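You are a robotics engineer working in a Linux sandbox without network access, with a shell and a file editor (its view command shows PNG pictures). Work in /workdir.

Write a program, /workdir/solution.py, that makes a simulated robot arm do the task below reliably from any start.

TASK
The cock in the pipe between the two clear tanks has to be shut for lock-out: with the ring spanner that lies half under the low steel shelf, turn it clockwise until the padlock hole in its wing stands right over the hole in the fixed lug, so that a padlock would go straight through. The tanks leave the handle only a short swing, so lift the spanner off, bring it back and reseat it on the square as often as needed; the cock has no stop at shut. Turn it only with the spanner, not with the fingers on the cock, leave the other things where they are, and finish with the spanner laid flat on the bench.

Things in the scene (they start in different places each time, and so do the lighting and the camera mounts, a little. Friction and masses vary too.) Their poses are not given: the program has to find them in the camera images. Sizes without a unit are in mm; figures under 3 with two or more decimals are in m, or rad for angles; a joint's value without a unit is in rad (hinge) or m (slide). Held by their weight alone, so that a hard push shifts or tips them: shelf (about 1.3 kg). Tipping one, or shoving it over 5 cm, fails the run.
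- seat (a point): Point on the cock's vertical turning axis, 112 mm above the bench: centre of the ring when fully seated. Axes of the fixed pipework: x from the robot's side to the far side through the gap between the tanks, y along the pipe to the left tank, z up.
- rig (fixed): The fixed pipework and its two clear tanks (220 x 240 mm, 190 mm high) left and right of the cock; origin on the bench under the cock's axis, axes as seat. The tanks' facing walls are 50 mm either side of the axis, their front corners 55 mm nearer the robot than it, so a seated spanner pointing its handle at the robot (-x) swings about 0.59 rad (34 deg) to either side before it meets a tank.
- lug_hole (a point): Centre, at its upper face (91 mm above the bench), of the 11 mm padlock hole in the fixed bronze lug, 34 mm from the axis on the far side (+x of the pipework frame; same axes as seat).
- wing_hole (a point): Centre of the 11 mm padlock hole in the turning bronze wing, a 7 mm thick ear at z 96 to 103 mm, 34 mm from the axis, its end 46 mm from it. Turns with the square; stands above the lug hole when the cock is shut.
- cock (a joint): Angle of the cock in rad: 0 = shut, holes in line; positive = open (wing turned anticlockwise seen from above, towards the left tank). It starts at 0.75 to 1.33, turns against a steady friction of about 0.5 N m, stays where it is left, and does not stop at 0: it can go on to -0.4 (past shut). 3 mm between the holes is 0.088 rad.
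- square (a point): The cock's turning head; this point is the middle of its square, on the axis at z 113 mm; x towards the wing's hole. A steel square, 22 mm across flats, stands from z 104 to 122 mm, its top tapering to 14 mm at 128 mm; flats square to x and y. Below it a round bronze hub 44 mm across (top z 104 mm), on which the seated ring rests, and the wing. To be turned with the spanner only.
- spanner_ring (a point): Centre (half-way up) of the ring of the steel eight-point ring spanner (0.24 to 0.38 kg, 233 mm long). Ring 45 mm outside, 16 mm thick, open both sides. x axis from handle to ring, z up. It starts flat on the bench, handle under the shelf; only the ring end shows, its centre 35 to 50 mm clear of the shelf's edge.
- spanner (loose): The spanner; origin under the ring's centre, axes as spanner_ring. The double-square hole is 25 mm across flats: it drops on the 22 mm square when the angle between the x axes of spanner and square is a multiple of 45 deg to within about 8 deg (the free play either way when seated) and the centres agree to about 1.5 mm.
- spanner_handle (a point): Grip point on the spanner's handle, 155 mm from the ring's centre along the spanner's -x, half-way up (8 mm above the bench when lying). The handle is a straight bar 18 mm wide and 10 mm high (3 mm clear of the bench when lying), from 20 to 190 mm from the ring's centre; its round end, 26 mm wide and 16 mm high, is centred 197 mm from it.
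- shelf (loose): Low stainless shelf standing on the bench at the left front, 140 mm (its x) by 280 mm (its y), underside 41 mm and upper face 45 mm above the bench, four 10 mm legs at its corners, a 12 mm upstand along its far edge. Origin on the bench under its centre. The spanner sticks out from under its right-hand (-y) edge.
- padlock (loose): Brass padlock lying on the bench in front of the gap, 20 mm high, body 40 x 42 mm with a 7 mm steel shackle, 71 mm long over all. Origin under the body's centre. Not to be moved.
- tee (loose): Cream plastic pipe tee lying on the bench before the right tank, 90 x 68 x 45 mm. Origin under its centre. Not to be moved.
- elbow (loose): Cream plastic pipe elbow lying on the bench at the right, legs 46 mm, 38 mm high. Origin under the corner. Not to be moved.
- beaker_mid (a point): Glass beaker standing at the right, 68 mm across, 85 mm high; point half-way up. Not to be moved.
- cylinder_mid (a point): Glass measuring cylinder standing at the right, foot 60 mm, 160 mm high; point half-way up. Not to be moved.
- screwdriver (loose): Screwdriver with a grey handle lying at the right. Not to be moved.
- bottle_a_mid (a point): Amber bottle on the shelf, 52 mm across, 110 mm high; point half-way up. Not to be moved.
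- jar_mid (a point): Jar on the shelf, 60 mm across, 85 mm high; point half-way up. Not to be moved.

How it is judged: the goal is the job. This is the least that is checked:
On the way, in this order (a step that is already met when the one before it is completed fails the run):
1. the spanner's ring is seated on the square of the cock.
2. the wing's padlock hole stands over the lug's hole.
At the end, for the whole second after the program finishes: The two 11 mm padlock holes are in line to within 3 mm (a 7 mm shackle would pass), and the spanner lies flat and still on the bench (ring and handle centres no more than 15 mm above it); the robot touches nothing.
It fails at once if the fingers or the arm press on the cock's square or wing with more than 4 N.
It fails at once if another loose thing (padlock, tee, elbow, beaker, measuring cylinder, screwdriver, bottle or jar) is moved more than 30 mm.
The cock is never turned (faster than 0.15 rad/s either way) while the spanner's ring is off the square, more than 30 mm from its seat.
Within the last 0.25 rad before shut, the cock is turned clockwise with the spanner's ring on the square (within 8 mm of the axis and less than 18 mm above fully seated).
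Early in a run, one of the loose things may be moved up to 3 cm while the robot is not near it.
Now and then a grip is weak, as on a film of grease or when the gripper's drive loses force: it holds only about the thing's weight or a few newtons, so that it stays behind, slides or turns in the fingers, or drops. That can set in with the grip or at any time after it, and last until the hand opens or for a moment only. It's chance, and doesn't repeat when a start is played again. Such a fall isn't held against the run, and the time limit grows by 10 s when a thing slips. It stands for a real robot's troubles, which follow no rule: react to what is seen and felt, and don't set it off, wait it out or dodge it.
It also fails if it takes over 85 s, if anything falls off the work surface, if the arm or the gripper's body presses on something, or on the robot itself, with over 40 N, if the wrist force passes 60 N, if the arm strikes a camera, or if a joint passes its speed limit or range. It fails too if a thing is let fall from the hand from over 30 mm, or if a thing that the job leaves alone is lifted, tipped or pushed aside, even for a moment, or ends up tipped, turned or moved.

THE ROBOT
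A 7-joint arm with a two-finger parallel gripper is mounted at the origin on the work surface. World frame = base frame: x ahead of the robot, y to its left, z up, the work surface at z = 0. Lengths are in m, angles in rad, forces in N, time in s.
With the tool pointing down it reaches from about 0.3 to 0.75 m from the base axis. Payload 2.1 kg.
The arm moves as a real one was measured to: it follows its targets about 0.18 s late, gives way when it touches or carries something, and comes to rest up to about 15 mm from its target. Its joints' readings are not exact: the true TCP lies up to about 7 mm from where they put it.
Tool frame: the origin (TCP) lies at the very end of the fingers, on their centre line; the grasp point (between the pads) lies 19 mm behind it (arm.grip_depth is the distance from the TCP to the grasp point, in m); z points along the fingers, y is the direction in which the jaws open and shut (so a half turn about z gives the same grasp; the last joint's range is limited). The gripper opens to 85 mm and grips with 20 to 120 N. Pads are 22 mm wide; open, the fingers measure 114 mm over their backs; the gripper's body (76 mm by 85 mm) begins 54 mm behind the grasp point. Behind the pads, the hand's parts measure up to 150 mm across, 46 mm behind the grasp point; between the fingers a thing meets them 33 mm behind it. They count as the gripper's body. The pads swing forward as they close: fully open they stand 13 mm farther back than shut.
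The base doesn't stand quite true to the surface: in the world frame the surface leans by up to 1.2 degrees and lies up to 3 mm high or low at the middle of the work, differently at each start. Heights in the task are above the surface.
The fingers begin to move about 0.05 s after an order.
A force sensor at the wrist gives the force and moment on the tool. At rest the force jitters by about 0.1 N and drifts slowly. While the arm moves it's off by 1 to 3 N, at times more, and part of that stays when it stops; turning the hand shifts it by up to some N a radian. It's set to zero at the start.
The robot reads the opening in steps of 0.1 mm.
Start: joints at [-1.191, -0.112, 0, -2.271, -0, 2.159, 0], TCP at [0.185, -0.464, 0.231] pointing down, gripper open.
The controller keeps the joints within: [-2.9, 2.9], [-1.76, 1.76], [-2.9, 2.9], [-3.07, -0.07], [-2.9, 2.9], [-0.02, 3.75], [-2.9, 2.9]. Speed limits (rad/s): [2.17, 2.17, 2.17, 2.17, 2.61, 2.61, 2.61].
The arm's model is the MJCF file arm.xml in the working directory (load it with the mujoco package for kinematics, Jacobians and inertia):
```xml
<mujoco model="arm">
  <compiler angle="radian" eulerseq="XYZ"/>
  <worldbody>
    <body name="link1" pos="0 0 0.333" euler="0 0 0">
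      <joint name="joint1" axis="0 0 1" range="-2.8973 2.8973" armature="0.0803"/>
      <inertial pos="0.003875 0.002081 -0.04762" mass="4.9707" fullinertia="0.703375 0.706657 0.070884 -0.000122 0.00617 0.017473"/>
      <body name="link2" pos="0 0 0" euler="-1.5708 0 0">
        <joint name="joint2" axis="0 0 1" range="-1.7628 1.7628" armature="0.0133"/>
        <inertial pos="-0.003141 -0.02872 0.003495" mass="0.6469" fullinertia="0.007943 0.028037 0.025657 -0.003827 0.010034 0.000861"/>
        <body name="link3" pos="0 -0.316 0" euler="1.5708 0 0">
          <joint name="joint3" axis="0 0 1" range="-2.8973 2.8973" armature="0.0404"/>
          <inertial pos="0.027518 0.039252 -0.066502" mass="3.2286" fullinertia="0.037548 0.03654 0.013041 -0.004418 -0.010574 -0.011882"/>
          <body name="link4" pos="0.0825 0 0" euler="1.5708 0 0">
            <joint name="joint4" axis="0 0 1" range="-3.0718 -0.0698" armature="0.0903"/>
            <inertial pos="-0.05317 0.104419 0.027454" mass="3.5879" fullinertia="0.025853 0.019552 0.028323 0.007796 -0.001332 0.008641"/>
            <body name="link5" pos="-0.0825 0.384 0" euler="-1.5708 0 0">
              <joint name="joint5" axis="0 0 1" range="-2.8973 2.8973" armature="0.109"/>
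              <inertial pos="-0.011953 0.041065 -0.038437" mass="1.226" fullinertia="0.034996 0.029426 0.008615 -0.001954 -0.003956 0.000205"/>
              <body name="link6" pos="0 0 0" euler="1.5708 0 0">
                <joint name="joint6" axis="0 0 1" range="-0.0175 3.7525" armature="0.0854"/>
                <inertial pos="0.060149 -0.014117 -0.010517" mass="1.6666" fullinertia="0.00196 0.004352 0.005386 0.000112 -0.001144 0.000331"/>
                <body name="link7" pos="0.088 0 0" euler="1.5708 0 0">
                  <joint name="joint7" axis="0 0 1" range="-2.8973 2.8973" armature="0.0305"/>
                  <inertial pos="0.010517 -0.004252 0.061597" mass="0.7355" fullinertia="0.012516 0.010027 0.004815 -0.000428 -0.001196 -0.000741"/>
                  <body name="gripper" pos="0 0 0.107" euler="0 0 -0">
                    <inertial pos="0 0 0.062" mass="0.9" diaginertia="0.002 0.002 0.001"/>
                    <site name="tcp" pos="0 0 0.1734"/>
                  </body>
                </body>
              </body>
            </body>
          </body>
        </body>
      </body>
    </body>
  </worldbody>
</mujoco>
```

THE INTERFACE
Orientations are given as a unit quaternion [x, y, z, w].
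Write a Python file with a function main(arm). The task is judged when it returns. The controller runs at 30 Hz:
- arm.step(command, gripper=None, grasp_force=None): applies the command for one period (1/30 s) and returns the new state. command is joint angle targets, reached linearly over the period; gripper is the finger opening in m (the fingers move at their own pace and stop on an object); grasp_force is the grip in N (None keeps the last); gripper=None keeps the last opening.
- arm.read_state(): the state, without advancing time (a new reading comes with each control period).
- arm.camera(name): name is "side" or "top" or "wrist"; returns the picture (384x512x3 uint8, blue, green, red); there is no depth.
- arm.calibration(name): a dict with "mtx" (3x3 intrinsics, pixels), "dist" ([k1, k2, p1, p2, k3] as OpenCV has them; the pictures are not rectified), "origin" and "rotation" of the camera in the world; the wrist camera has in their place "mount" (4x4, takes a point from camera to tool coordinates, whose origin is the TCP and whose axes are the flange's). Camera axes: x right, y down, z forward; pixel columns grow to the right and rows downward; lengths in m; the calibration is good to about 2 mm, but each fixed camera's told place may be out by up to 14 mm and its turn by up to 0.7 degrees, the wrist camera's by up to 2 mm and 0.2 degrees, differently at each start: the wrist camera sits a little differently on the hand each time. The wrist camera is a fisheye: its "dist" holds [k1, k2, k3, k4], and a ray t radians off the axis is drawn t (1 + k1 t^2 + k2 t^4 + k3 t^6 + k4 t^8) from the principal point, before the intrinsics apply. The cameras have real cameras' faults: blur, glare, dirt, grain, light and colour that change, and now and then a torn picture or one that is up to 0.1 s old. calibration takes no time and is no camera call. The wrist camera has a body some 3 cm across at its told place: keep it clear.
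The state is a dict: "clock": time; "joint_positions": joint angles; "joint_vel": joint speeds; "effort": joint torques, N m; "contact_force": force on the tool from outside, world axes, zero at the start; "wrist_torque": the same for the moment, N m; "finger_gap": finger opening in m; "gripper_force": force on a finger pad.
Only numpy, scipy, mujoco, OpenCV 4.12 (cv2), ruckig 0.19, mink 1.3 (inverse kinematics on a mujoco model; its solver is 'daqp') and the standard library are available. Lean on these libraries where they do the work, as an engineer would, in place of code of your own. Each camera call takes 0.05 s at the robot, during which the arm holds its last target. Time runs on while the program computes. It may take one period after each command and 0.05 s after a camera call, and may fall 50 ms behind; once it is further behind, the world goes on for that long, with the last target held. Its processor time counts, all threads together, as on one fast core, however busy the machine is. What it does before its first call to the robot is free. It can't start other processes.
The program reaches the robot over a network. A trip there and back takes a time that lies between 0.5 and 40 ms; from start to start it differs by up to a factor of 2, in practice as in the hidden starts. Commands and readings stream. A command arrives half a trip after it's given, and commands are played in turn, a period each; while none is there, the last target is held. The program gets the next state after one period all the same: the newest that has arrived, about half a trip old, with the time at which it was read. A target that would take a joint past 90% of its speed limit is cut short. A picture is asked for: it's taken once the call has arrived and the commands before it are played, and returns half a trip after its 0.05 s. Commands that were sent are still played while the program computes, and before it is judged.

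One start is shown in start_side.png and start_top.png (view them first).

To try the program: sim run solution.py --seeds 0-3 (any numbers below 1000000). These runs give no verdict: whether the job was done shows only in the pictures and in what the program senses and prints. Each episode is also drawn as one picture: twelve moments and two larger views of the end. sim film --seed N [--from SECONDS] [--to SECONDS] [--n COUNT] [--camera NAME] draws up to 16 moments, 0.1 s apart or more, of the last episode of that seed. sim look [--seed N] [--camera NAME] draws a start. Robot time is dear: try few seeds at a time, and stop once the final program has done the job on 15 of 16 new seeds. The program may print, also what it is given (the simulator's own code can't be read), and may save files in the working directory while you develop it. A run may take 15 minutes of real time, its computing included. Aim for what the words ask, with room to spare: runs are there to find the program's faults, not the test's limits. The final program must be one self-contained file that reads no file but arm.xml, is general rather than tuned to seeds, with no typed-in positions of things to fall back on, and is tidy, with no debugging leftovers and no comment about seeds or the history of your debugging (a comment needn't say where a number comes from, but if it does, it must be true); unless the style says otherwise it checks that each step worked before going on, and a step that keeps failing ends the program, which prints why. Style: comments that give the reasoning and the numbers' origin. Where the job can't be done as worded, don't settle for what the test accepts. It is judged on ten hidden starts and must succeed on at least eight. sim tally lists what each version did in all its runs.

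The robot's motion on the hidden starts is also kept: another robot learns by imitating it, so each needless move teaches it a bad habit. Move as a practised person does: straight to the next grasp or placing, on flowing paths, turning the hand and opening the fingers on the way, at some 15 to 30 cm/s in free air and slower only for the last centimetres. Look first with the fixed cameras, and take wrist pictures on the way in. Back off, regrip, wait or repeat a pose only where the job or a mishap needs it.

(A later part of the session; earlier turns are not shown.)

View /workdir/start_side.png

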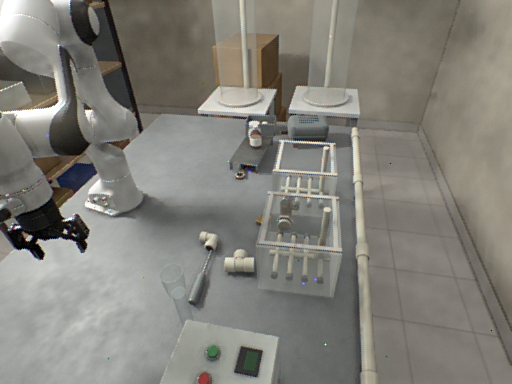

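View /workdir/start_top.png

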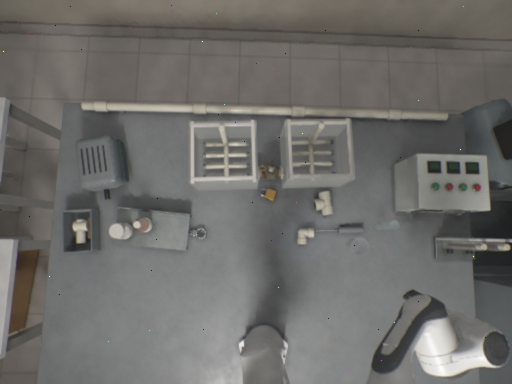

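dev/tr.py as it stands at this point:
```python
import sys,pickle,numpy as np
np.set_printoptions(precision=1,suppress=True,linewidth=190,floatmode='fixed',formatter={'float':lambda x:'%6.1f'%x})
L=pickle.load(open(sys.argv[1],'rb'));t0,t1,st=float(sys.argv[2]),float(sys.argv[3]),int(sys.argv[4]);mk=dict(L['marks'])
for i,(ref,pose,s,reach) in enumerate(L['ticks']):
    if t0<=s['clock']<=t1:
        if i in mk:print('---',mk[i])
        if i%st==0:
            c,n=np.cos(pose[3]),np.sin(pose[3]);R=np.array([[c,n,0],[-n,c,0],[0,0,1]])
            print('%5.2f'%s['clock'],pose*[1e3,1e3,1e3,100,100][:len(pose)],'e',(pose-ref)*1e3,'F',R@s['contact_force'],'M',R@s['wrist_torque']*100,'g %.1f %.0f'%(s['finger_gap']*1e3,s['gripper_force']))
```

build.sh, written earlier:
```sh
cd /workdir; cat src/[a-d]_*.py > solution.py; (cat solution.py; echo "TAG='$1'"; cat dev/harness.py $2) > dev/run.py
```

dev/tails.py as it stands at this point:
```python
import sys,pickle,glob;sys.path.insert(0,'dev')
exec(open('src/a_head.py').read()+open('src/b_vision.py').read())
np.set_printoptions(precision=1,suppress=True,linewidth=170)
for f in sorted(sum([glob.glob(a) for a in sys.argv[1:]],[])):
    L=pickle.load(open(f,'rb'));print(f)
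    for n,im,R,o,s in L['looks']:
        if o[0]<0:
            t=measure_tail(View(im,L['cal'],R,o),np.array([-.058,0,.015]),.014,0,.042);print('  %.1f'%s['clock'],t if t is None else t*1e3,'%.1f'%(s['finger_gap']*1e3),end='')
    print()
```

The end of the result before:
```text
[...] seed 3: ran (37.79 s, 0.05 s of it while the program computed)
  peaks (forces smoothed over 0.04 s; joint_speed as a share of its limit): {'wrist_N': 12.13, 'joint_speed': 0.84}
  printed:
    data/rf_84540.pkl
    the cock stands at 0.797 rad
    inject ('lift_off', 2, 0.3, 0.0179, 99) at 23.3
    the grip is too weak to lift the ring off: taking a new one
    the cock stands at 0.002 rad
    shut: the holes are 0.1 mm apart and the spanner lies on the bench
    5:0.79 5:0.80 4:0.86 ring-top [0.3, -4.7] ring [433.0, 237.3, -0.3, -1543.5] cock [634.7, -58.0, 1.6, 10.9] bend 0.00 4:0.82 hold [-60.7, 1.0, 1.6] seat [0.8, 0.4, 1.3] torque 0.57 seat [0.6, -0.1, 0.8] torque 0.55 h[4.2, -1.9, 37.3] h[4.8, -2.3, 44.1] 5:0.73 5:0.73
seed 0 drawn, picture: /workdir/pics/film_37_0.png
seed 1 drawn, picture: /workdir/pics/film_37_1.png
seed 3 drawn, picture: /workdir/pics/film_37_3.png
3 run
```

```bash
cd /workdir; sim film --seed 0 --from 17.5 --to 29.5 --n 16 --camera wrist; python dev/tr.py data/rf_06425.pkl 17.6 30 6|cut -c1-165; cat > dev/shares.py <<'E'
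import sys,pickle,glob;sys.path.insert(0,'dev')
exec(open('src/a_head.py').read()+open('src/b_vision.py').read())
of=fit_outline;S=[]
def fit_outline(*a):
    r=of(*a);S.append(r[1]);return r
rng=np.random.default_rng(0);R=[];C=[];RS=[]
for f in sorted(glob.glob('data/rc_*')+glob.glob('data/rb_*')):
    L=pickle.load(open(f,'rb'));vs=[View(im,L['cal'],Q,o) for n,im,Q,o,s in L['looks']]
    c=vs[0].origin*(1,1,0)+(.025,0,0)
    for d in ((-.1,0),(.1,0),(0,.12),(0,-.12),(-.15,.1)):
        measure_cock(vs[0],Cock(c+(*d,0),0,0),.045,np.arange(.68,1.45,.08),True);C.append(S[-1])
        measure_cock(vs[0],Cock(c+(*d,0),0,0),.012,np.arange(-.45,1.45,.08),False);C.append(S[-1])
        measure_ring(vs[2],vs[2].origin*(1,1,0)+(*d,0)+(0,-.06,0),.055,-1.57);R.append(S[-1])
    measure_cock(vs[0],Cock(c,0,0),.045,np.arange(-.3,.4,.08),True);C.append(S[-1]);print(round(S[-1],2),end=' ')
print(np.sort(C)[-8:].round(2),np.sort(R)[-8:].round(2))
E
python dev/shares.py
```

```text
picture: /workdir/pics/part_0_0.png
17.73 [ 671.5  -52.4  111.7  -47.9   -0.3] e [  -1.1   -0.1    1.9  -13.7   -2.7] F [  -5.0   -3.6   -1.5] M [ -39.6   46.1   -7.8] g 17.9 4
--- leave_on_cock
17.99 [ 548.4   11.2  112.3  -47.6   -0.3] e [  -0.3    1.4    0.8  -11.6   -2.7] F [  -5.0   -2.9   -1.7] M [ -31.4   49.8  -10.4] g 17.9 4
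18.19 [ 548.3   10.8  111.8  -47.3    0.7] e [  -0.3    0.9    5.3   -8.2  -28.8] F [  -4.5   -4.0   -0.9] M [ -40.2   59.8  -11.5] g 17.9 5
18.39 [ 548.7    9.7   99.4  -46.8    9.3] e [   0.4   -0.3    6.5   -3.5  -34.9] F [  -4.2   -3.4   -0.6] M [ -43.6   45.8  -16.8] g 17.9 6
18.59 [ 550.2    7.9   88.2  -46.7   18.7] e [   2.0   -2.2    5.5   -2.2   -8.5] F [  -4.3   -3.9   -1.0] M [ -51.6   44.9  -11.2] g 17.9 5
18.79 [ 550.6    6.9   84.1  -46.6   20.6] e [   0.5   -2.2   11.0   -1.5    6.4] F [  -3.4   -3.9    0.6] M [ -54.9   45.6  -11.3] g 17.9 4
18.99 [ 553.1    4.3   71.8  -46.6   20.9] e [   0.5   -3.5   11.0   -1.4    9.4] F [  -2.7   -4.7   -0.5] M [ -62.8   28.6   -6.7] g 17.9 5
19.19 [ 555.4    2.5   64.0  -46.6   21.1] e [  -0.2   -3.8   11.3   -0.9   11.5] F [  -3.9   -4.3    0.5] M [ -60.6   43.1   -3.7] g 17.9 5
19.39 [ 560.4    0.5   52.2  -46.6   21.3] e [   0.2   -3.6   10.9   -1.4   12.6] F [  -2.5   -3.5   -1.0] M [ -39.2   23.7   -4.1] g 17.9 4
19.59 [ 563.7    0.3   46.9  -46.8   21.4] e [   2.9   -3.5    7.0   -3.3   14.0] F [  -5.3   -4.1    2.0] M [ -59.3   85.5  -17.6] g 17.9 5
--- return_to_handle
19.79 [ 560.6    3.4   40.8  -46.6   20.2] e [  -0.2   -0.4    1.0   -0.9    2.2] F [  -3.5   -2.2   -1.1] M [  -8.7   48.8    2.0] g 39.7 0
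--- take_handle
19.99 [ 558.5    4.6   36.7  -46.4   19.6] e [  -2.3    0.8   -3.2    0.8   -4.2] F [  -3.0   -2.2   -1.1] M [  -9.0   48.9    0.9] g 39.5 0
20.19 [ 559.7    4.0   39.3  -46.7   19.9] e [  -1.1    0.2   -0.6   -2.6   -1.3] F [  -7.9   -4.6    0.9] M [ -48.7  155.5  -36.5] g 14.6 117
--- lay_down_loose
20.39 [ 559.0    3.5   40.2  -46.9   19.6] e [  -1.8   -0.2   -5.0   -4.0    1.8] F [  -5.6   -3.4   -3.8] M [ -31.9  122.4  -14.4] g 14.6 117
20.59 [ 556.2    3.6   56.1  -46.7   17.2] e [  -4.6   -0.2  -14.7   -2.1    4.9] F [  -8.2   -3.8   -6.4] M [ -45.7  236.0  -18.7] g 14.6 106
20.79 [ 559.7    3.8   90.7  -46.6   14.6] e [  -1.1    0.0  -10.1   -1.1   10.3] F [  -3.1   -2.7   -3.4] M [  -5.4   60.7    2.7] g 14.4 119
20.99 [ 562.2    3.0  122.5  -46.5   11.8] e [   1.4   -0.7   -8.3   -0.4   14.1] F [  -3.1   -2.8   -3.1] M [  -9.1   55.1    1.4] g 14.4 120
21.19 [ 560.4    3.7  149.0  -46.5    8.3] e [  -0.4   -0.0  -11.8   -0.2   10.2] F [  -3.1   -2.2   -3.3] M [  -6.5   51.8    2.3] g 14.4 119
21.39 [ 561.5    3.4  180.5  -46.5    5.4] e [   0.7   -0.4  -10.3   -0.6   12.6] F [  -3.7   -2.1   -3.3] M [  -6.7   40.0    2.2] g 14.4 120
21.59 [ 561.2    3.1  211.1  -46.6    2.3] e [   0.4   -0.7   -8.2   -0.7   11.4] F [  -3.7   -2.2   -2.9] M [  -7.5   33.3    2.1] g 14.4 120
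21.79 [ 560.7    3.6  230.2  -47.2   -0.1] e [   2.9   -1.6    0.3   28.8   12.1] F [  -3.2   -1.7   -1.4] M [  -5.9   20.1    5.4] g 14.4 120
21.99 [ 551.9    7.7  229.1  -57.3   -4.0] e [   5.6   -3.4   -0.9   67.5   23.8] F [  -2.5   -2.0   -2.3] M [  -3.6   11.6    4.2] g 14.4 119
22.19 [ 538.2   15.0  229.2  -74.8  -10.4] e [   5.8   -3.1   -0.8   61.3   22.2] F [  -2.1   -1.0   -2.7] M [  -1.9   -2.1    0.3] g 14.4 119
22.39 [ 525.5   21.8  230.8  -91.6  -16.3] e [   7.1   -3.3    0.8   62.3   24.7] F [  -1.4   -0.7   -2.0] M [   0.3  -23.5    0.4] g 14.4 119
22.59 [ 510.7   29.1  229.7 -108.5  -22.6] e [   6.2   -3.0   -0.3   62.4   24.1] F [  -0.7   -0.5   -1.1] M [   2.1  -34.9    0.1] g 14.4 119
22.79 [ 497.2   36.2  229.8 -125.4  -28.6] e [   6.6   -3.0   -0.2   62.6   25.4] F [   0.4    1.1   -1.6] M [  10.6  -55.0   -1.0] g 14.4 119
22.99 [ 483.5   42.2  230.0 -141.8  -34.5] e [   4.9   -3.0   -0.0   43.5   19.2] F [   0.4    0.6   -1.3] M [   6.6  -69.1   -3.5] g 14.4 119
23.19 [ 475.7   45.6  227.5 -149.9  -37.4] e [   0.5   -1.3    5.9    4.6    5.9] F [   0.8    0.9    0.1] M [   3.6  -68.0   -1.8] g 14.4 120
23.39 [ 476.0   46.0  205.8 -150.5  -37.2] e [   0.9   -1.0   11.6   -0.9    8.5] F [   0.7    2.1   -0.1] M [  13.4  -73.4   -3.0] g 14.4 119
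23.59 [ 476.1   46.6  175.1 -150.4  -37.3] e [   1.1   -1.9    1.5   -0.3    7.3] F [   1.0    3.0   -2.0] M [  14.2  -84.2   -2.4] g 14.4 119
23.79 [ 476.1   55.1  167.8 -149.8  -37.4] e [   2.3  -12.1    0.6    5.7    6.1] F [   2.0    2.5   -0.5] M [  14.4  -94.3   -2.8] g 14.4 119
23.99 [ 474.4   84.8  163.9 -149.5  -37.6] e [   2.3   -8.8    2.9    9.2    4.4] F [   0.5    2.0   -0.6] M [  14.0  -68.2   -3.5] g 14.4 119
24.19 [ 471.5  105.5  156.2 -149.5  -37.4] e [   0.6   -5.5    4.5    8.5    5.6] F [   0.8    1.8   -0.2] M [  11.1  -71.8   -2.6] g 14.4 119
24.39 [ 471.4  122.3  140.7 -149.7  -37.5] e [   2.0  -10.7    6.1    6.7    4.7] F [   1.3    1.7   -0.8] M [  13.4  -82.8   -3.2] g 14.4 119
24.59 [ 469.6  144.7  123.6 -149.5  -37.5] e [   1.2   -3.2    3.4    8.5    4.5] F [  -0.3    2.3   -0.4] M [  11.8  -62.1   -2.6] g 14.4 119
24.79 [ 469.2  155.3  107.4 -150.3  -37.4] e [   1.7   -5.8    9.8    0.8    5.6] F [   1.8    1.5    0.1] M [  13.8  -78.9   -3.5] g 14.4 119
24.99 [ 467.4  169.6   80.5 -150.4  -37.4] e [   0.8   -4.2    5.5   -0.3    5.8] F [   1.2    1.7   -1.6] M [  14.7  -74.2   -3.6] g 14.4 119
25.19 [ 465.2  177.8   63.5 -150.3  -37.3] e [  -1.1   -1.5    4.3    0.6    7.2] F [   0.9    1.9   -0.5] M [  10.9  -70.6   -2.5] g 14.4 119
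25.39 [ 466.7  181.3   45.5 -150.3  -37.3] e [   0.7   -3.4    8.4    0.4    6.6] F [   1.2    2.1   -0.5] M [  16.0  -79.9   -3.1] g 14.4 119
25.59 [ 465.0  187.3   27.3 -150.9  -37.9] e [  -0.8    0.6   -0.0   -5.1    0.6] F [   0.7    2.5   -1.5] M [  11.9  -75.2   -3.7] g 14.4 119
25.79 [ 465.5  187.3   23.0 -150.4  -38.1] e [  -0.3    0.6    1.3   -0.4   -0.6] F [   0.9    2.0   -0.6] M [  12.5  -76.8   -3.0] g 14.4 119
25.99 [ 466.0  186.7   18.5 -150.0  -38.1] e [   0.2   -0.0    2.4    3.8   -0.6] F [   1.0    1.9   -0.5] M [  12.8  -77.2   -2.6] g 14.4 119
26.19 [ 466.4  186.7   13.1 -149.9  -38.0] e [   0.6    0.0    2.6    4.5    0.1] F [   0.9    1.2    0.9] M [  -1.6  -89.9   -4.7] g 14.4 120
26.39 [ 468.1  187.0   12.2 -150.0  -37.9] e [   2.3    0.4    2.6    3.5    0.6] F [   1.3    2.4    2.7] M [   9.6  -93.6   -8.6] g 15.0 100
26.59 [ 467.5  187.0   11.4 -150.0  -38.0] e [   1.6    0.4    1.8    3.3    0.3] F [   0.9    1.9    0.9] M [  15.1  -81.3   -1.4] g 17.8 6
--- let_go
26.79 [ 466.3  187.3   10.5 -150.1  -38.1] e [   0.5    0.6   -1.3    2.8   -0.8] F [   0.9    1.7    1.6] M [  11.0  -67.1   -2.5] g 32.4 0
--- inspect_cock
27.05 [ 464.8  185.8   12.3 -150.5  -37.5] e [  -1.0   -0.9   -4.3   -1.0   -0.2] F [   1.1    2.0    1.7] M [  13.8  -67.4   -2.2] g 40.0 0
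27.25 [ 465.7  184.8   25.6 -150.1  -35.4] e [  -0.1   -1.9  -17.7    2.5  -25.9] F [   2.1    2.1   -0.4] M [  13.8  -73.2   -2.7] g 40.0 0
27.45 [ 467.7  188.5   73.6 -150.0  -28.1] e [   1.9    1.9  -21.7    3.9  -44.9] F [   0.8    2.8    1.5] M [  19.5  -48.6   -4.2] g 40.0 0
27.65 [ 465.6  188.5  134.2 -149.9  -17.0] e [  -0.2    1.8  -17.1    5.1  -31.6] F [   0.7    1.6    1.7] M [  10.5  -26.3   -1.9] g 40.0 0
27.85 [ 465.9  185.4  187.0 -150.3   -7.6] e [  -1.4    1.5  -15.4    0.8  -27.8] F [   0.6    1.1    1.1] M [   8.7   -8.1   -0.4] g 40.0 0
28.05 [ 473.6  173.8  222.4 -150.3   -1.3] e [  -6.3   13.4   -5.0    0.2   -8.6] F [  -1.1    1.6    2.0] M [   6.2   18.8    0.7] g 40.0 0
28.25 [ 494.7  132.9  229.7 -151.1   -0.1] e [  -9.8   18.2   -0.3   -7.3   -1.5] F [   0.5    1.4   -0.2] M [   9.3    8.9   -0.3] g 40.0 0
28.45 [ 522.4   81.4  228.2 -150.9   -0.2] e [  -8.7   15.9   -1.8   -5.4   -1.5] F [   1.3    1.3   -0.1] M [  13.1   -1.2    0.5] g 40.0 0
28.65 [ 549.0   34.5  229.0 -150.8   -0.1] e [  -8.7   18.3   -1.0   -4.3   -1.5] F [   0.7    2.6    0.2] M [  13.1    5.0   -0.9] g 40.0 0
28.85 [ 575.4  -15.5  229.6 -150.8   -0.1] e [  -8.9   17.7   -0.4   -4.6   -1.3] F [   1.6    2.0   -0.1] M [  13.1    1.8   -0.9] g 40.0 0
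29.05 [ 601.9  -65.1  229.3 -150.8   -0.1] e [  -8.3   16.3   -0.7   -4.6   -1.0] F [   0.7    2.4    0.4] M [  13.4   -0.7   -0.2] g 40.0 0
29.25 [ 624.2 -106.1  229.2 -150.8   -0.1] e [  -3.2    7.3   -0.8   -4.3   -0.8] F [   2.1    2.4    0.0] M [  19.9  -12.6   -0.2] g 40.0 0
29.45 [ 631.6 -120.6  229.0 -150.8   -0.1] e [   0.3   -0.1   -1.0   -4.3   -1.0] F [   1.4    2.3   -0.1] M [  15.0   -8.8   -0.1] g 40.0 0
--- return_to_handle
29.77 [ 631.9 -119.1  229.1 -150.6   -0.2] e [   0.8    1.2   -0.9   -1.9   -1.7] F [   0.7    2.2   -0.2] M [  12.2    1.4    0.1] g 40.0 0
29.97 [ 630.2 -117.0  229.5 -150.3   -0.2] e [   4.8   -7.6   -0.5    0.4   -1.8] F [   1.6    3.0   -0.0] M [  17.2  -13.3    0.4] g 40.0 0
0.51 0.41 0.49 0.51 0.46 0.45 0.56 0.51 [0.56 0.56 0.56 0.58 0.59 0.59 0.59 0.6 ] [0.6  0.6  0.6  0.62 0.63 0.63 0.65 0.67]
```

```bash
cd /workdir && cat src/a_head.py src/b_vision.py
```

```bash
cd /workdir && cat src/c_arm.py
```

```bash
cd /workdir && cat src/d_task.py
```

```bash
cd /workdir && cat dev/harness.py dev/build.sh dev/shares.py dev/inject.py dev/spec.py dev/endv.py; ls data dev; sim tally
```

```text
"""Shut the lock-out cock with the ring spanner.

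Plan
  1. The top camera gives the rig, the padlock and the spanner's ring to about 2 cm.
  2. On the way to the spanner the wrist camera measures the cock from above.
  3. The spanner is drawn from under the shelf by its ring and taken by the handle.
  4. The ring is seated and the cock turned in strokes.  The gripper hides the ring from the
     wrist camera (and joint 7's range does not allow the other way round), so the ring is
     seated by the earlier measurement and by feel.
  5. The spanner is laid down and the wrist camera checks the holes.
If the spanner slips, it is laid down or found again, and the work goes on from what is seen.

Units are m, rad, N and s.  Sizes are those of the task sheet unless a comment says otherwise.
"""
from collections import deque
from dataclasses import dataclass

import cv2
import mink
import mujoco
import numpy as np
import ruckig
from scipy.spatial.transform import Rotation

cv2.setNumThreads(1)        # processor time of all threads counts, so threads gain nothing

# The cock; heights are above the bench.
LUG_Z, WING_Z, HUB_Z, SHOULDER_Z, TIP_Z, TANK_Z = 0.091, 0.103, 0.104, 0.122, 0.128, 0.190
HOLE_ARM, HOLE_R, EAR_R, HUB_R = 0.034, 0.0055, 0.012, 0.022
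SQUARE_HALF, TIP_HALF = 0.011, 0.007

# The spanner.
RING_R, RING_H, FLATS_HALF = 0.0225, 0.016, 0.0125
BAR_HALF, BAR_TOP, TAIL_AT, TAIL_R = 0.009, 0.013, 0.197, 0.013
NOTCH = np.pi / 4           # the eight-point ring fits the square every 45 deg


class Failure(Exception):
    """A step has failed for good; the message says why."""


class Slip(Exception):
    """The spanner has moved in the fingers or left them."""


class Miss(Exception):
    """The ring did not go on the square, or did not turn it."""


def attitude(yaw, pitch=0.0):
    """Axes with x at that heading, raised by `pitch`, and y level."""
    c, s, cp, sp = np.cos(yaw), np.sin(yaw), np.cos(pitch), np.sin(pitch)
    return np.array([[c * cp, -s, -c * sp], [s * cp, c, -s * sp], [sp, 0, cp]])


def heading(yaw, pitch=0.0):
    return attitude(yaw, pitch)[:, 0]


def wrap(angle, period=2 * np.pi):
    return (angle + period / 2) % period - period / 2


UP = np.array([0.0, 0.0, 1.0])


# ------------------------------------------------------------------------------- pictures

class View:
    """A picture with the pose of its camera; looks up what is seen at points in space."""

    def __init__(self, image, calibration, rotation, origin):
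        self.image = np.asarray(image, np.float32)
        self.matrix, self.dist = calibration["mtx"], calibration["dist"]
        self.rotation, self.origin = rotation, origin

    def project(self, points):
        # Written out because cv2's projections also build Jacobians, which takes far too long
        # for the 10^4..10^5 points of a plan view.
        x, y, z = np.moveaxis((points - self.origin) @ self.rotation, -1, 0)
        k = self.dist
        if len(k) == 4:
            r = np.hypot(x, y) + 1e-9
            t = np.arctan2(r, z)
            t2 = t * t
            gain = t * (1 + t2 * (k[0] + t2 * (k[1] + t2 * (k[2] + t2 * k[3])))) / r
        else:       # the tangential terms come to less than 0.1 pixel over the bench
            r2 = (x * x + y * y) / (z * z)
            gain = (1 + r2 * (k[0] + r2 * (k[1] + r2 * k[4]))) / z
        return np.stack([self.matrix[0, 0] * x * gain + self.matrix[0, 2],
                         self.matrix[1, 1] * y * gain + self.matrix[1, 2]], -1).astype(np.float32)

    def sample(self, points):
        """Colours at an (n, m, 3) array of points."""
        return cv2.remap(self.image, self.project(points), None, cv2.INTER_LINEAR,
                         borderMode=cv2.BORDER_REPLICATE)

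    def plan(self, centre, half_x, half_y, step):
        """The level plane through `centre` as seen from straight above: (colours, points)."""
        nx, ny = round(half_x / step), round(half_y / step)
        i, j = np.mgrid[-nx:nx + 1, -ny:ny + 1]
        points = centre + np.stack([i * step, j * step, 0 * i], -1)
        return self.sample(points), points


def brightness(colours):
    """Log brightness, so that differences do not depend on the exposure."""
    return np.log(colours.mean(-1) + 8)


def bronzeness(colours):
    """Red over blue, taken against the picture's median: bench, steel and tanks give about 0."""
    tint = np.log(colours[..., 2] + 8) - np.log(colours[..., 0] + 8)
    return tint - np.median(tint)


class Shifter:
    """Gives a plan view shifted by an offset in m: sums of these are matched filters."""

    def __init__(self, image, step, reach):
        self.step, self.pad, self.shape = step, int(reach / step) + 2, image.shape
        self.image = np.pad(image, self.pad, "edge")

    def __call__(self, offset):
        i, j = self.pad + round(offset[0] / self.step), self.pad + round(offset[1] / self.step)
        return self.image[i:i + self.shape[0], j:j + self.shape[1]]


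def peak(score):
    return np.unravel_index(score.argmax(), score.shape)


def arc(centre, radius, count, start=0.0, stop=2 * np.pi):
    """Points and outward normals on a level arc, as an (n, 2, 3) outline."""
    a = start + (np.arange(count) + 0.5) / count * (stop - start)
    normals = np.stack([np.cos(a), np.sin(a), 0 * a], -1)
    return np.stack([np.asarray(centre) + radius * normals, normals], 1)


def line(start, stop, count):
    """Points on a level line, with normals to its right, as an (n, 2, 3) outline."""
    start, stop = np.asarray(start), np.asarray(stop)
    points = start + ((np.arange(count) + 0.5) / count)[:, None] * (stop - start)
    normal = np.cross(stop - start, UP) / np.linalg.norm(stop - start)
    return np.stack([points, np.broadcast_to(normal, points.shape)], 1)


def placed(outline, origin, yaw, pitch=0.0):
    outline = outline @ attitude(yaw, pitch).T
    outline[:, 0] += origin
    return outline


class EdgeSearch:
    """Scores outlines at all places within `reach` of a point by how their edges line up.

    Only an edge's direction counts, not which side is the brighter: on shiny metal that changes
    with the light.  A perfect match scores 1, clutter about 0.
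    """

    def __init__(self, view, origin, level, reach, size, step=0.001):
        """The model's `origin` is sought; its edges lie near `level`, within `size` of it."""
        self.step, self.half, self.level = step, round(size / step), level
        centre = origin + level * UP
        colours, points = view.plan(centre, reach + size, reach + size, step)
        self.points = points[self.half:-self.half, self.half:-self.half] - level * UP
        self.lean = (centre - view.origin) / (view.origin[2] - centre[2])
        tones = np.sqrt(colours + 4)
        gx, gy = cv2.Sobel(tones, -1, 0, 1), cv2.Sobel(tones, -1, 1, 0)
        xx, yy, xy = (np.einsum("ijk,ijk->ij", a, b) for a, b in ((gx, gx), (gy, gy), (gx, gy)))
        faint = 4 * np.median(xx + yy) + 0.05       # grain and shading
        field = np.array([cv2.GaussianBlur(f / (xx + yy + faint), (0, 0), 0.7)
                          for f in (xx - yy, 2 * xy)], np.float32)
        self.shifted = np.lib.stride_tricks.sliding_window_view(field, self.points.shape[:2], (1, 2))

    def score(self, outline):
        points, (nx, ny, _) = outline[:, 0], outline[:, 1].T
        seen = points[:, :2] + np.outer(points[:, 2] - self.level, self.lean[:2])      # parallax
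        i, j = np.clip(np.rint(seen / self.step).astype(int) + self.half, 0, 2 * self.half).T
        doubled = np.array([nx * nx - ny * ny, 2 * nx * ny], np.float32)    # same for n and -n
        return np.tensordot(doubled, self.shifted[:, i, j]) / len(outline)

    def best(self, outlines):
        """The index of the outline that matches best, its origin and its score."""
        scores = np.array([self.score(outline) for outline in outlines])
        index = peak(scores)
        return index[0], self.points[index[1:]], scores[index]


# Share of edge points that a true fit finds: 0.6 to 0.95 in clear views, false fits under 0.5.
GOOD_FIT = 0.52


def fit_outline(view, outline_of, guess, spread, reaches=(0.003, 0.002, 0.0015, 0.001, 0.001)):
    """Fit a model's edges to the picture; returns the parameters and the share of edges found.

    Each round looks along every edge point's normal for the strongest colour step nearby and
    solves for the parameters by robust least squares.  `spread` is the guess's standard
    deviation, which settles what the picture leaves open (mostly depth).
    """
    guess, spread = np.array(guess, float), np.array(spread, float)
    params, step, noise = guess.copy(), 0.00025, 0.0005
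    for reach in reaches:
        outline = outline_of(params)
        points, normals = outline[:, 0], outline[:, 1]
        offsets = np.arange(-round(2 * reach / step) - 2, round(2 * reach / step) + 3) * step
        profile = np.sqrt(view.sample(points[:, None] + offsets[:, None] * normals[:, None]) + 4)
        strength = np.linalg.norm(profile[:, 4:] - profile[:, :-4], axis=-1)
        offsets = offsets[2:-2]
        best = (strength * np.exp(-0.5 * (offsets / reach) ** 2)).argmax(1)
        # The centroid around the peak places the edge to a fraction of a pixel.
        near = strength ** 3 * (abs(offsets - offsets[best, None]) < 0.0011) + 1e-9
        found = near @ offsets / near.sum(1)
        contrast = strength[np.arange(len(best)), best]
        weight = np.minimum(contrast / (np.median(contrast) + 1e-6), 1.2)

        # A point that moves is seen to move where its ray meets the edge's own level.
        rays = points - view.origin
        seen = normals - np.outer((normals * rays).sum(1) / rays[:, 2], UP)
        jacobian = np.stack([((outline_of(params + 1e-3 * d)[:, 0] - points) * seen).sum(1) / 1e-3
                             for d in np.diag(spread)], 1)
        prior, change = (guess - params) / spread, np.zeros(len(params))
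        for _ in range(4):
            w = weight / (1 + ((found - jacobian @ change) / (0.5 * reach)) ** 2) / noise ** 2
            change = np.linalg.solve((jacobian.T * w) @ jacobian + np.eye(len(params)),
                                     (jacobian.T * w) @ found + prior)
        params = params + change * spread
    return params, np.mean((abs(found - jacobian @ change) < 0.0006) & (weight > 0.3))


# ---------------------------------------------------------------- finding the rig and cock

def find_rig(view):
    """The rig's origin and yaw in the top view, from the tanks' bright rims and the bronze cock."""
    step = 0.004
    # The whole of the bench that the arm reaches and the tanks behind that.
    colours, points = view.plan(np.array([0.70, 0.0, TANK_Z]), 0.30, 0.56, step)
    at = Shifter(cv2.GaussianBlur(brightness(colours), (0, 0), 0.7), step, 0.02)
    ridges = [Shifter(np.clip(at((0, 0)) - np.maximum(at(d), at(-d)), -0.02, 0.08), step, 0.36)
              for d in 0.016 * np.eye(2)]
    # The rims' centre lines lie about 10 mm inside the walls (measured in top views).
    across = [(x, side * y, 0) for side in (1, -1) for x in (-0.046, 0.156)
              for y in np.linspace(0.07, 0.27, 8)]
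    along = [(x, side * y, 0) for side in (1, -1) for y in (0.061, 0.280)
             for x in np.linspace(-0.035, 0.145, 8)]
    bronze = cv2.blur(np.clip(bronzeness(view.sample(points - (TANK_Z - LUG_Z) * UP)), 0, 0.3),
                      (15, 15))
    best = None
    for yaw in np.arange(-0.3, 0.301, 0.02):
        score = sum(ridge(offset) for ridge, rim in zip(ridges, (across, along))
                    for offset in np.array(rim) @ attitude(yaw).T) / 64 + 0.2 * bronze
        index = peak(score)
        if best is None or score[index] > best[0]:
            best = score[index], points[index] * (1, 1, 0), yaw
    # The rig scores about 0.1; the same search without it in view stays under half that.
    if best[0] < 0.055:
        raise Failure("the top camera does not show the tanks and the cock")
    return best[1:]


def find_padlock(view, rig, rig_yaw):
    """Centre of the brass body: the yellowest patch of its size before the gap."""
    colours, points = view.plan(rig - 0.14 * heading(rig_yaw) + 0.02 * UP, 0.08, 0.12, 0.004)
    return points[peak(cv2.blur(colours[..., 2] - colours[..., 0], (9, 9)))] * (1, 1, 0)


@dataclass
class Cock:
    base: np.ndarray        # on the axis at bench level
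    rig_yaw: float          # heading of the lug
    wing_yaw: float         # heading of the wing

    @property
    def angle(self):
        return self.wing_yaw - self.rig_yaw


def square_outline(half, z, count):
    side = line((half, -0.75 * half, z), (half, 0.75 * half, z), count)
    return np.concatenate([placed(side, 0, k * np.pi / 2) for k in range(4)])


def as_seen(outline, eye, wall):
    """An outline that tops walls `wall` high, as it shows from `eye` (in its own frame).

    A wall that faces the camera looks much like the face above it, so its edge shows at its
    foot; that of a wall facing away shows at its top.
    """
    outline = outline.copy()
    outline[((eye - outline[:, 0]) * outline[:, 1]).sum(1) > 0, 0, 2] -= wall
    return outline


def ear_outline(z, eye):
    """The wing's or the lug's end (7 mm thick) with its hole, whose wall faces inwards."""
    centre = (HOLE_ARM, 0, z)
    hole = arc(centre, HOLE_R, 20) * [[1], [-1]]
    return as_seen(np.concatenate([hole, arc(centre, EAR_R, 24, -1.7, 1.7)]), eye, 0.007)


def head_outline(eye):
    """What turns: the wing, the square and the flat of its tip."""
    square = as_seen(square_outline(SQUARE_HALF, SHOULDER_Z, 9), eye, SHOULDER_Z - HUB_Z)
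    return np.concatenate([ear_outline(WING_Z, eye), square, square_outline(TIP_HALF, TIP_Z, 4)])


def measure_cock(view, guess, reach, angles, with_lug):
    """The cock in a wrist view, within `reach` of the guess and near one of `angles`; or None.

    The lug is left out once its heading is known, as the wing comes to cover it.
    """
    yaws = guess.rig_yaw + angles
    k, base, _ = EdgeSearch(view, guess.base, WING_Z, reach, 0.05).best(
        [placed(head_outline((view.origin - guess.base) @ attitude(yaw)), 0, yaw) for yaw in yaws])
    eye = view.origin - base
    head = head_outline(eye @ attitude(yaws[k]))
    lug = ear_outline(LUG_Z, eye @ attitude(guess.rig_yaw))[:None if with_lug else 0]
    params, share = fit_outline(
        view, lambda p: np.concatenate([placed(head, p[:3], p[4]), placed(lug, p[:3], p[3])]),
        [*base, guess.rig_yaw, yaws[k]], [0.005, 0.005, 0.003 if with_lug else 0.001, 0.03, 0.1])
    return Cock(params[:3], params[3], params[4]) if share > GOOD_FIT else None


# -------------------------------------------------------------------- finding the spanner

def find_ring_candidates(view, rig, rig_yaw):
    """The likeliest places of the ring in the top view: a bright band round a darker hole."""
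    step = 0.002
    # The shelf stands at the left front: search from the arm's inner reach to the tanks.
    colours, points = view.plan(np.array([0.45, 0.25, RING_H]), 0.17, 0.20, step)
    at = Shifter(cv2.GaussianBlur(brightness(colours), (0, 0), 0.75), step, 0.03)
    bands = [np.clip(at(0.019 * way) - at(0.008 * way), -0.2, 0.2)
             + np.clip(at(0.019 * way) - at(0.027 * way), -0.1, 0.1)
             for way in map(heading, np.arange(16) * np.pi / 8)]
    score = np.mean(bands, 0) - 0.7 * np.std(bands, 0)      # it must show all the way round
    score[(points - rig) @ heading(rig_yaw) > -0.12] = -1
    candidates = []
    for _ in range(3):
        candidates.append(points[peak(score)] - RING_H * UP)
        score[np.linalg.norm(points - candidates[-1], axis=-1) < 0.06] = -1
    return candidates


def star_outline():
    """The double-square hole: its points lie on the spanner's axes and the diagonals."""
    tip = FLATS_HALF * np.sqrt(2) * heading(0) + RING_H * UP
    notch = [FLATS_HALF / np.cos(NOTCH / 2) * heading(side * NOTCH / 2) + RING_H * UP
             for side in (-1, 1)]
    tooth = np.concatenate([line(notch[0], tip, 3), line(tip, notch[1], 3)])
    return np.concatenate([placed(tooth, 0, k * NOTCH) for k in range(8)])


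RING_OUTLINE = np.concatenate([star_outline(), arc((0, 0, RING_H), RING_R, 30, -2.4, 2.4)])


def measure_ring(view, guess, reach, yaw):
    """The lying ring within `reach` of the guess as (x, y, bench height, yaw); or None.

    The star gives the heading only to a multiple of 45 deg: the one nearest `yaw` is taken.
    """
    yaws = yaw + np.arange(-3, 3) * NOTCH / 6
    k, base, _ = EdgeSearch(view, guess, RING_H, reach, 0.025).best(
        [placed(RING_OUTLINE, 0, a) for a in yaws])
    params, share = fit_outline(view, lambda p: placed(RING_OUTLINE, p[:3], p[3]), [*base, yaws[k]],
                                [0.005, 0.005, 0.008, 0.1], (0.0015, 0.001, 0.001))
    params[3] = yaw + wrap(params[3] - yaw, NOTCH)
    return params if share > GOOD_FIT else None


def tail_outline(length):
    """The dark dot on the handle's round end and the dark stripe up to `length` from it.

    They show against the steel whatever lies behind, which the handle's own edges do not.
    Their sizes were measured in wrist views; the origin is the dot's centre.
    """
    start, half, drop = 0.0287, 0.0034, BAR_TOP - RING_H
    count = max(round((length - start) / 0.004), 6)
    return np.concatenate(
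        [arc((0, 0, 0), 0.0047, 20), line((start, -0.002, drop), (start, 0.002, drop), 8)]
        + [line((start + 0.002, y, drop), (length, y, drop), count) for y in (-half, half)])


def measure_tail(view, guess, reach, yaw):
    """The dot within `reach` of the guess and the spanner's yaw, as (x, y, z, yaw); or None."""
    outline = tail_outline(0.042)       # the fingers hide the stripe from there on
    _, centre, _ = EdgeSearch(view, guess, 0, reach, 0.047).best([placed(outline, 0, yaw)])
    params, share = fit_outline(view, lambda p: placed(outline, p[:3], p[3]), [*centre, yaw],
                                [0.01, 0.01, 0.02, 0.05], (0.002, 0.0015, 0.001, 0.001))
    return params if share > 0.7 else None      # so plain a pattern is found nearly whole


def find_handle(view, centre):
    """Search 0.2 m round `centre` for the handle: its end and heading as seen on the bench."""
    end = np.concatenate([arc((0, 0, 0), TAIL_R, 24), arc((0, 0, 0), 0.0047, 16)])
    handle = np.concatenate([end, tail_outline(0.11)] + [
        line((0.015, y, -0.003), (0.11, y, -0.003), 20) for y in (-BAR_HALF, BAR_HALF)])
    yaws = np.arange(-np.pi, np.pi, 0.03)
    handles, matches = [placed(handle, 0, yaw) for yaw in yaws], []
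    search = EdgeSearch(view, centre + RING_H * UP, 0, 0.2, 0.015, 0.0015)
    score = search.score(end)
    for _ in range(8):
        spot = search.points[peak(score)]
        score[np.linalg.norm(search.points - spot, axis=-1) < 0.015] = -1
        matches.append(EdgeSearch(view, spot, 0, 0.002, 0.115, 0.0015).best(handles))
    k, dot, _ = max(matches, key=lambda match: match[2])
    return dot, yaws[k]


def find_spanner(view, centre):
    """A fallen spanner as (x, y, z of the dot, yaw, pitch), or None.

    One picture shows only the plane in which the spanner lies.  Within it, the spanner either
    has its end on the bench and its ring on something, or hangs by its ring from the cock.
    Each such pose is fitted; the ring's place and apparent size tell which is right.
    """
    seen_dot, seen_yaw = find_handle(view, centre)
    ray = seen_dot - view.origin
    plane = np.cross(ray, heading(seen_yaw))
    poses = [(0.0, pitch) for pitch in np.arange(0, 0.65, 0.08)]
    poses += [(rise, np.arcsin((HUB_Z + 0.005 - rise) / TAIL_AT)) for rise in np.arange(0.015, 0.1, 0.012)]
    outline = np.concatenate([tail_outline(0.14), placed(RING_OUTLINE, (TAIL_AT, 0, -RING_H), 0)])
    fits = []
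    for rise, pitch in poses:
        yaws = seen_yaw + np.linspace(-0.6, 0.6, 121)
        yaw = min(yaws, key=lambda yaw: abs(heading(yaw, pitch) @ plane))
        fits.append(fit_outline(view, lambda p: placed(outline, p[:3], p[3], p[4]),
                                [*(seen_dot + ray * rise / ray[2]), yaw, pitch],
                                [0.003, 0.003, 0.002, 0.03, 0.06], (0.004, 0.003, 0.002, 0.001, 0.001)))
    params, share = max(fits, key=lambda fit: fit[1])
    return params if share > 0.65 else None     # the handle alone, without the ring, gives 0.6
```

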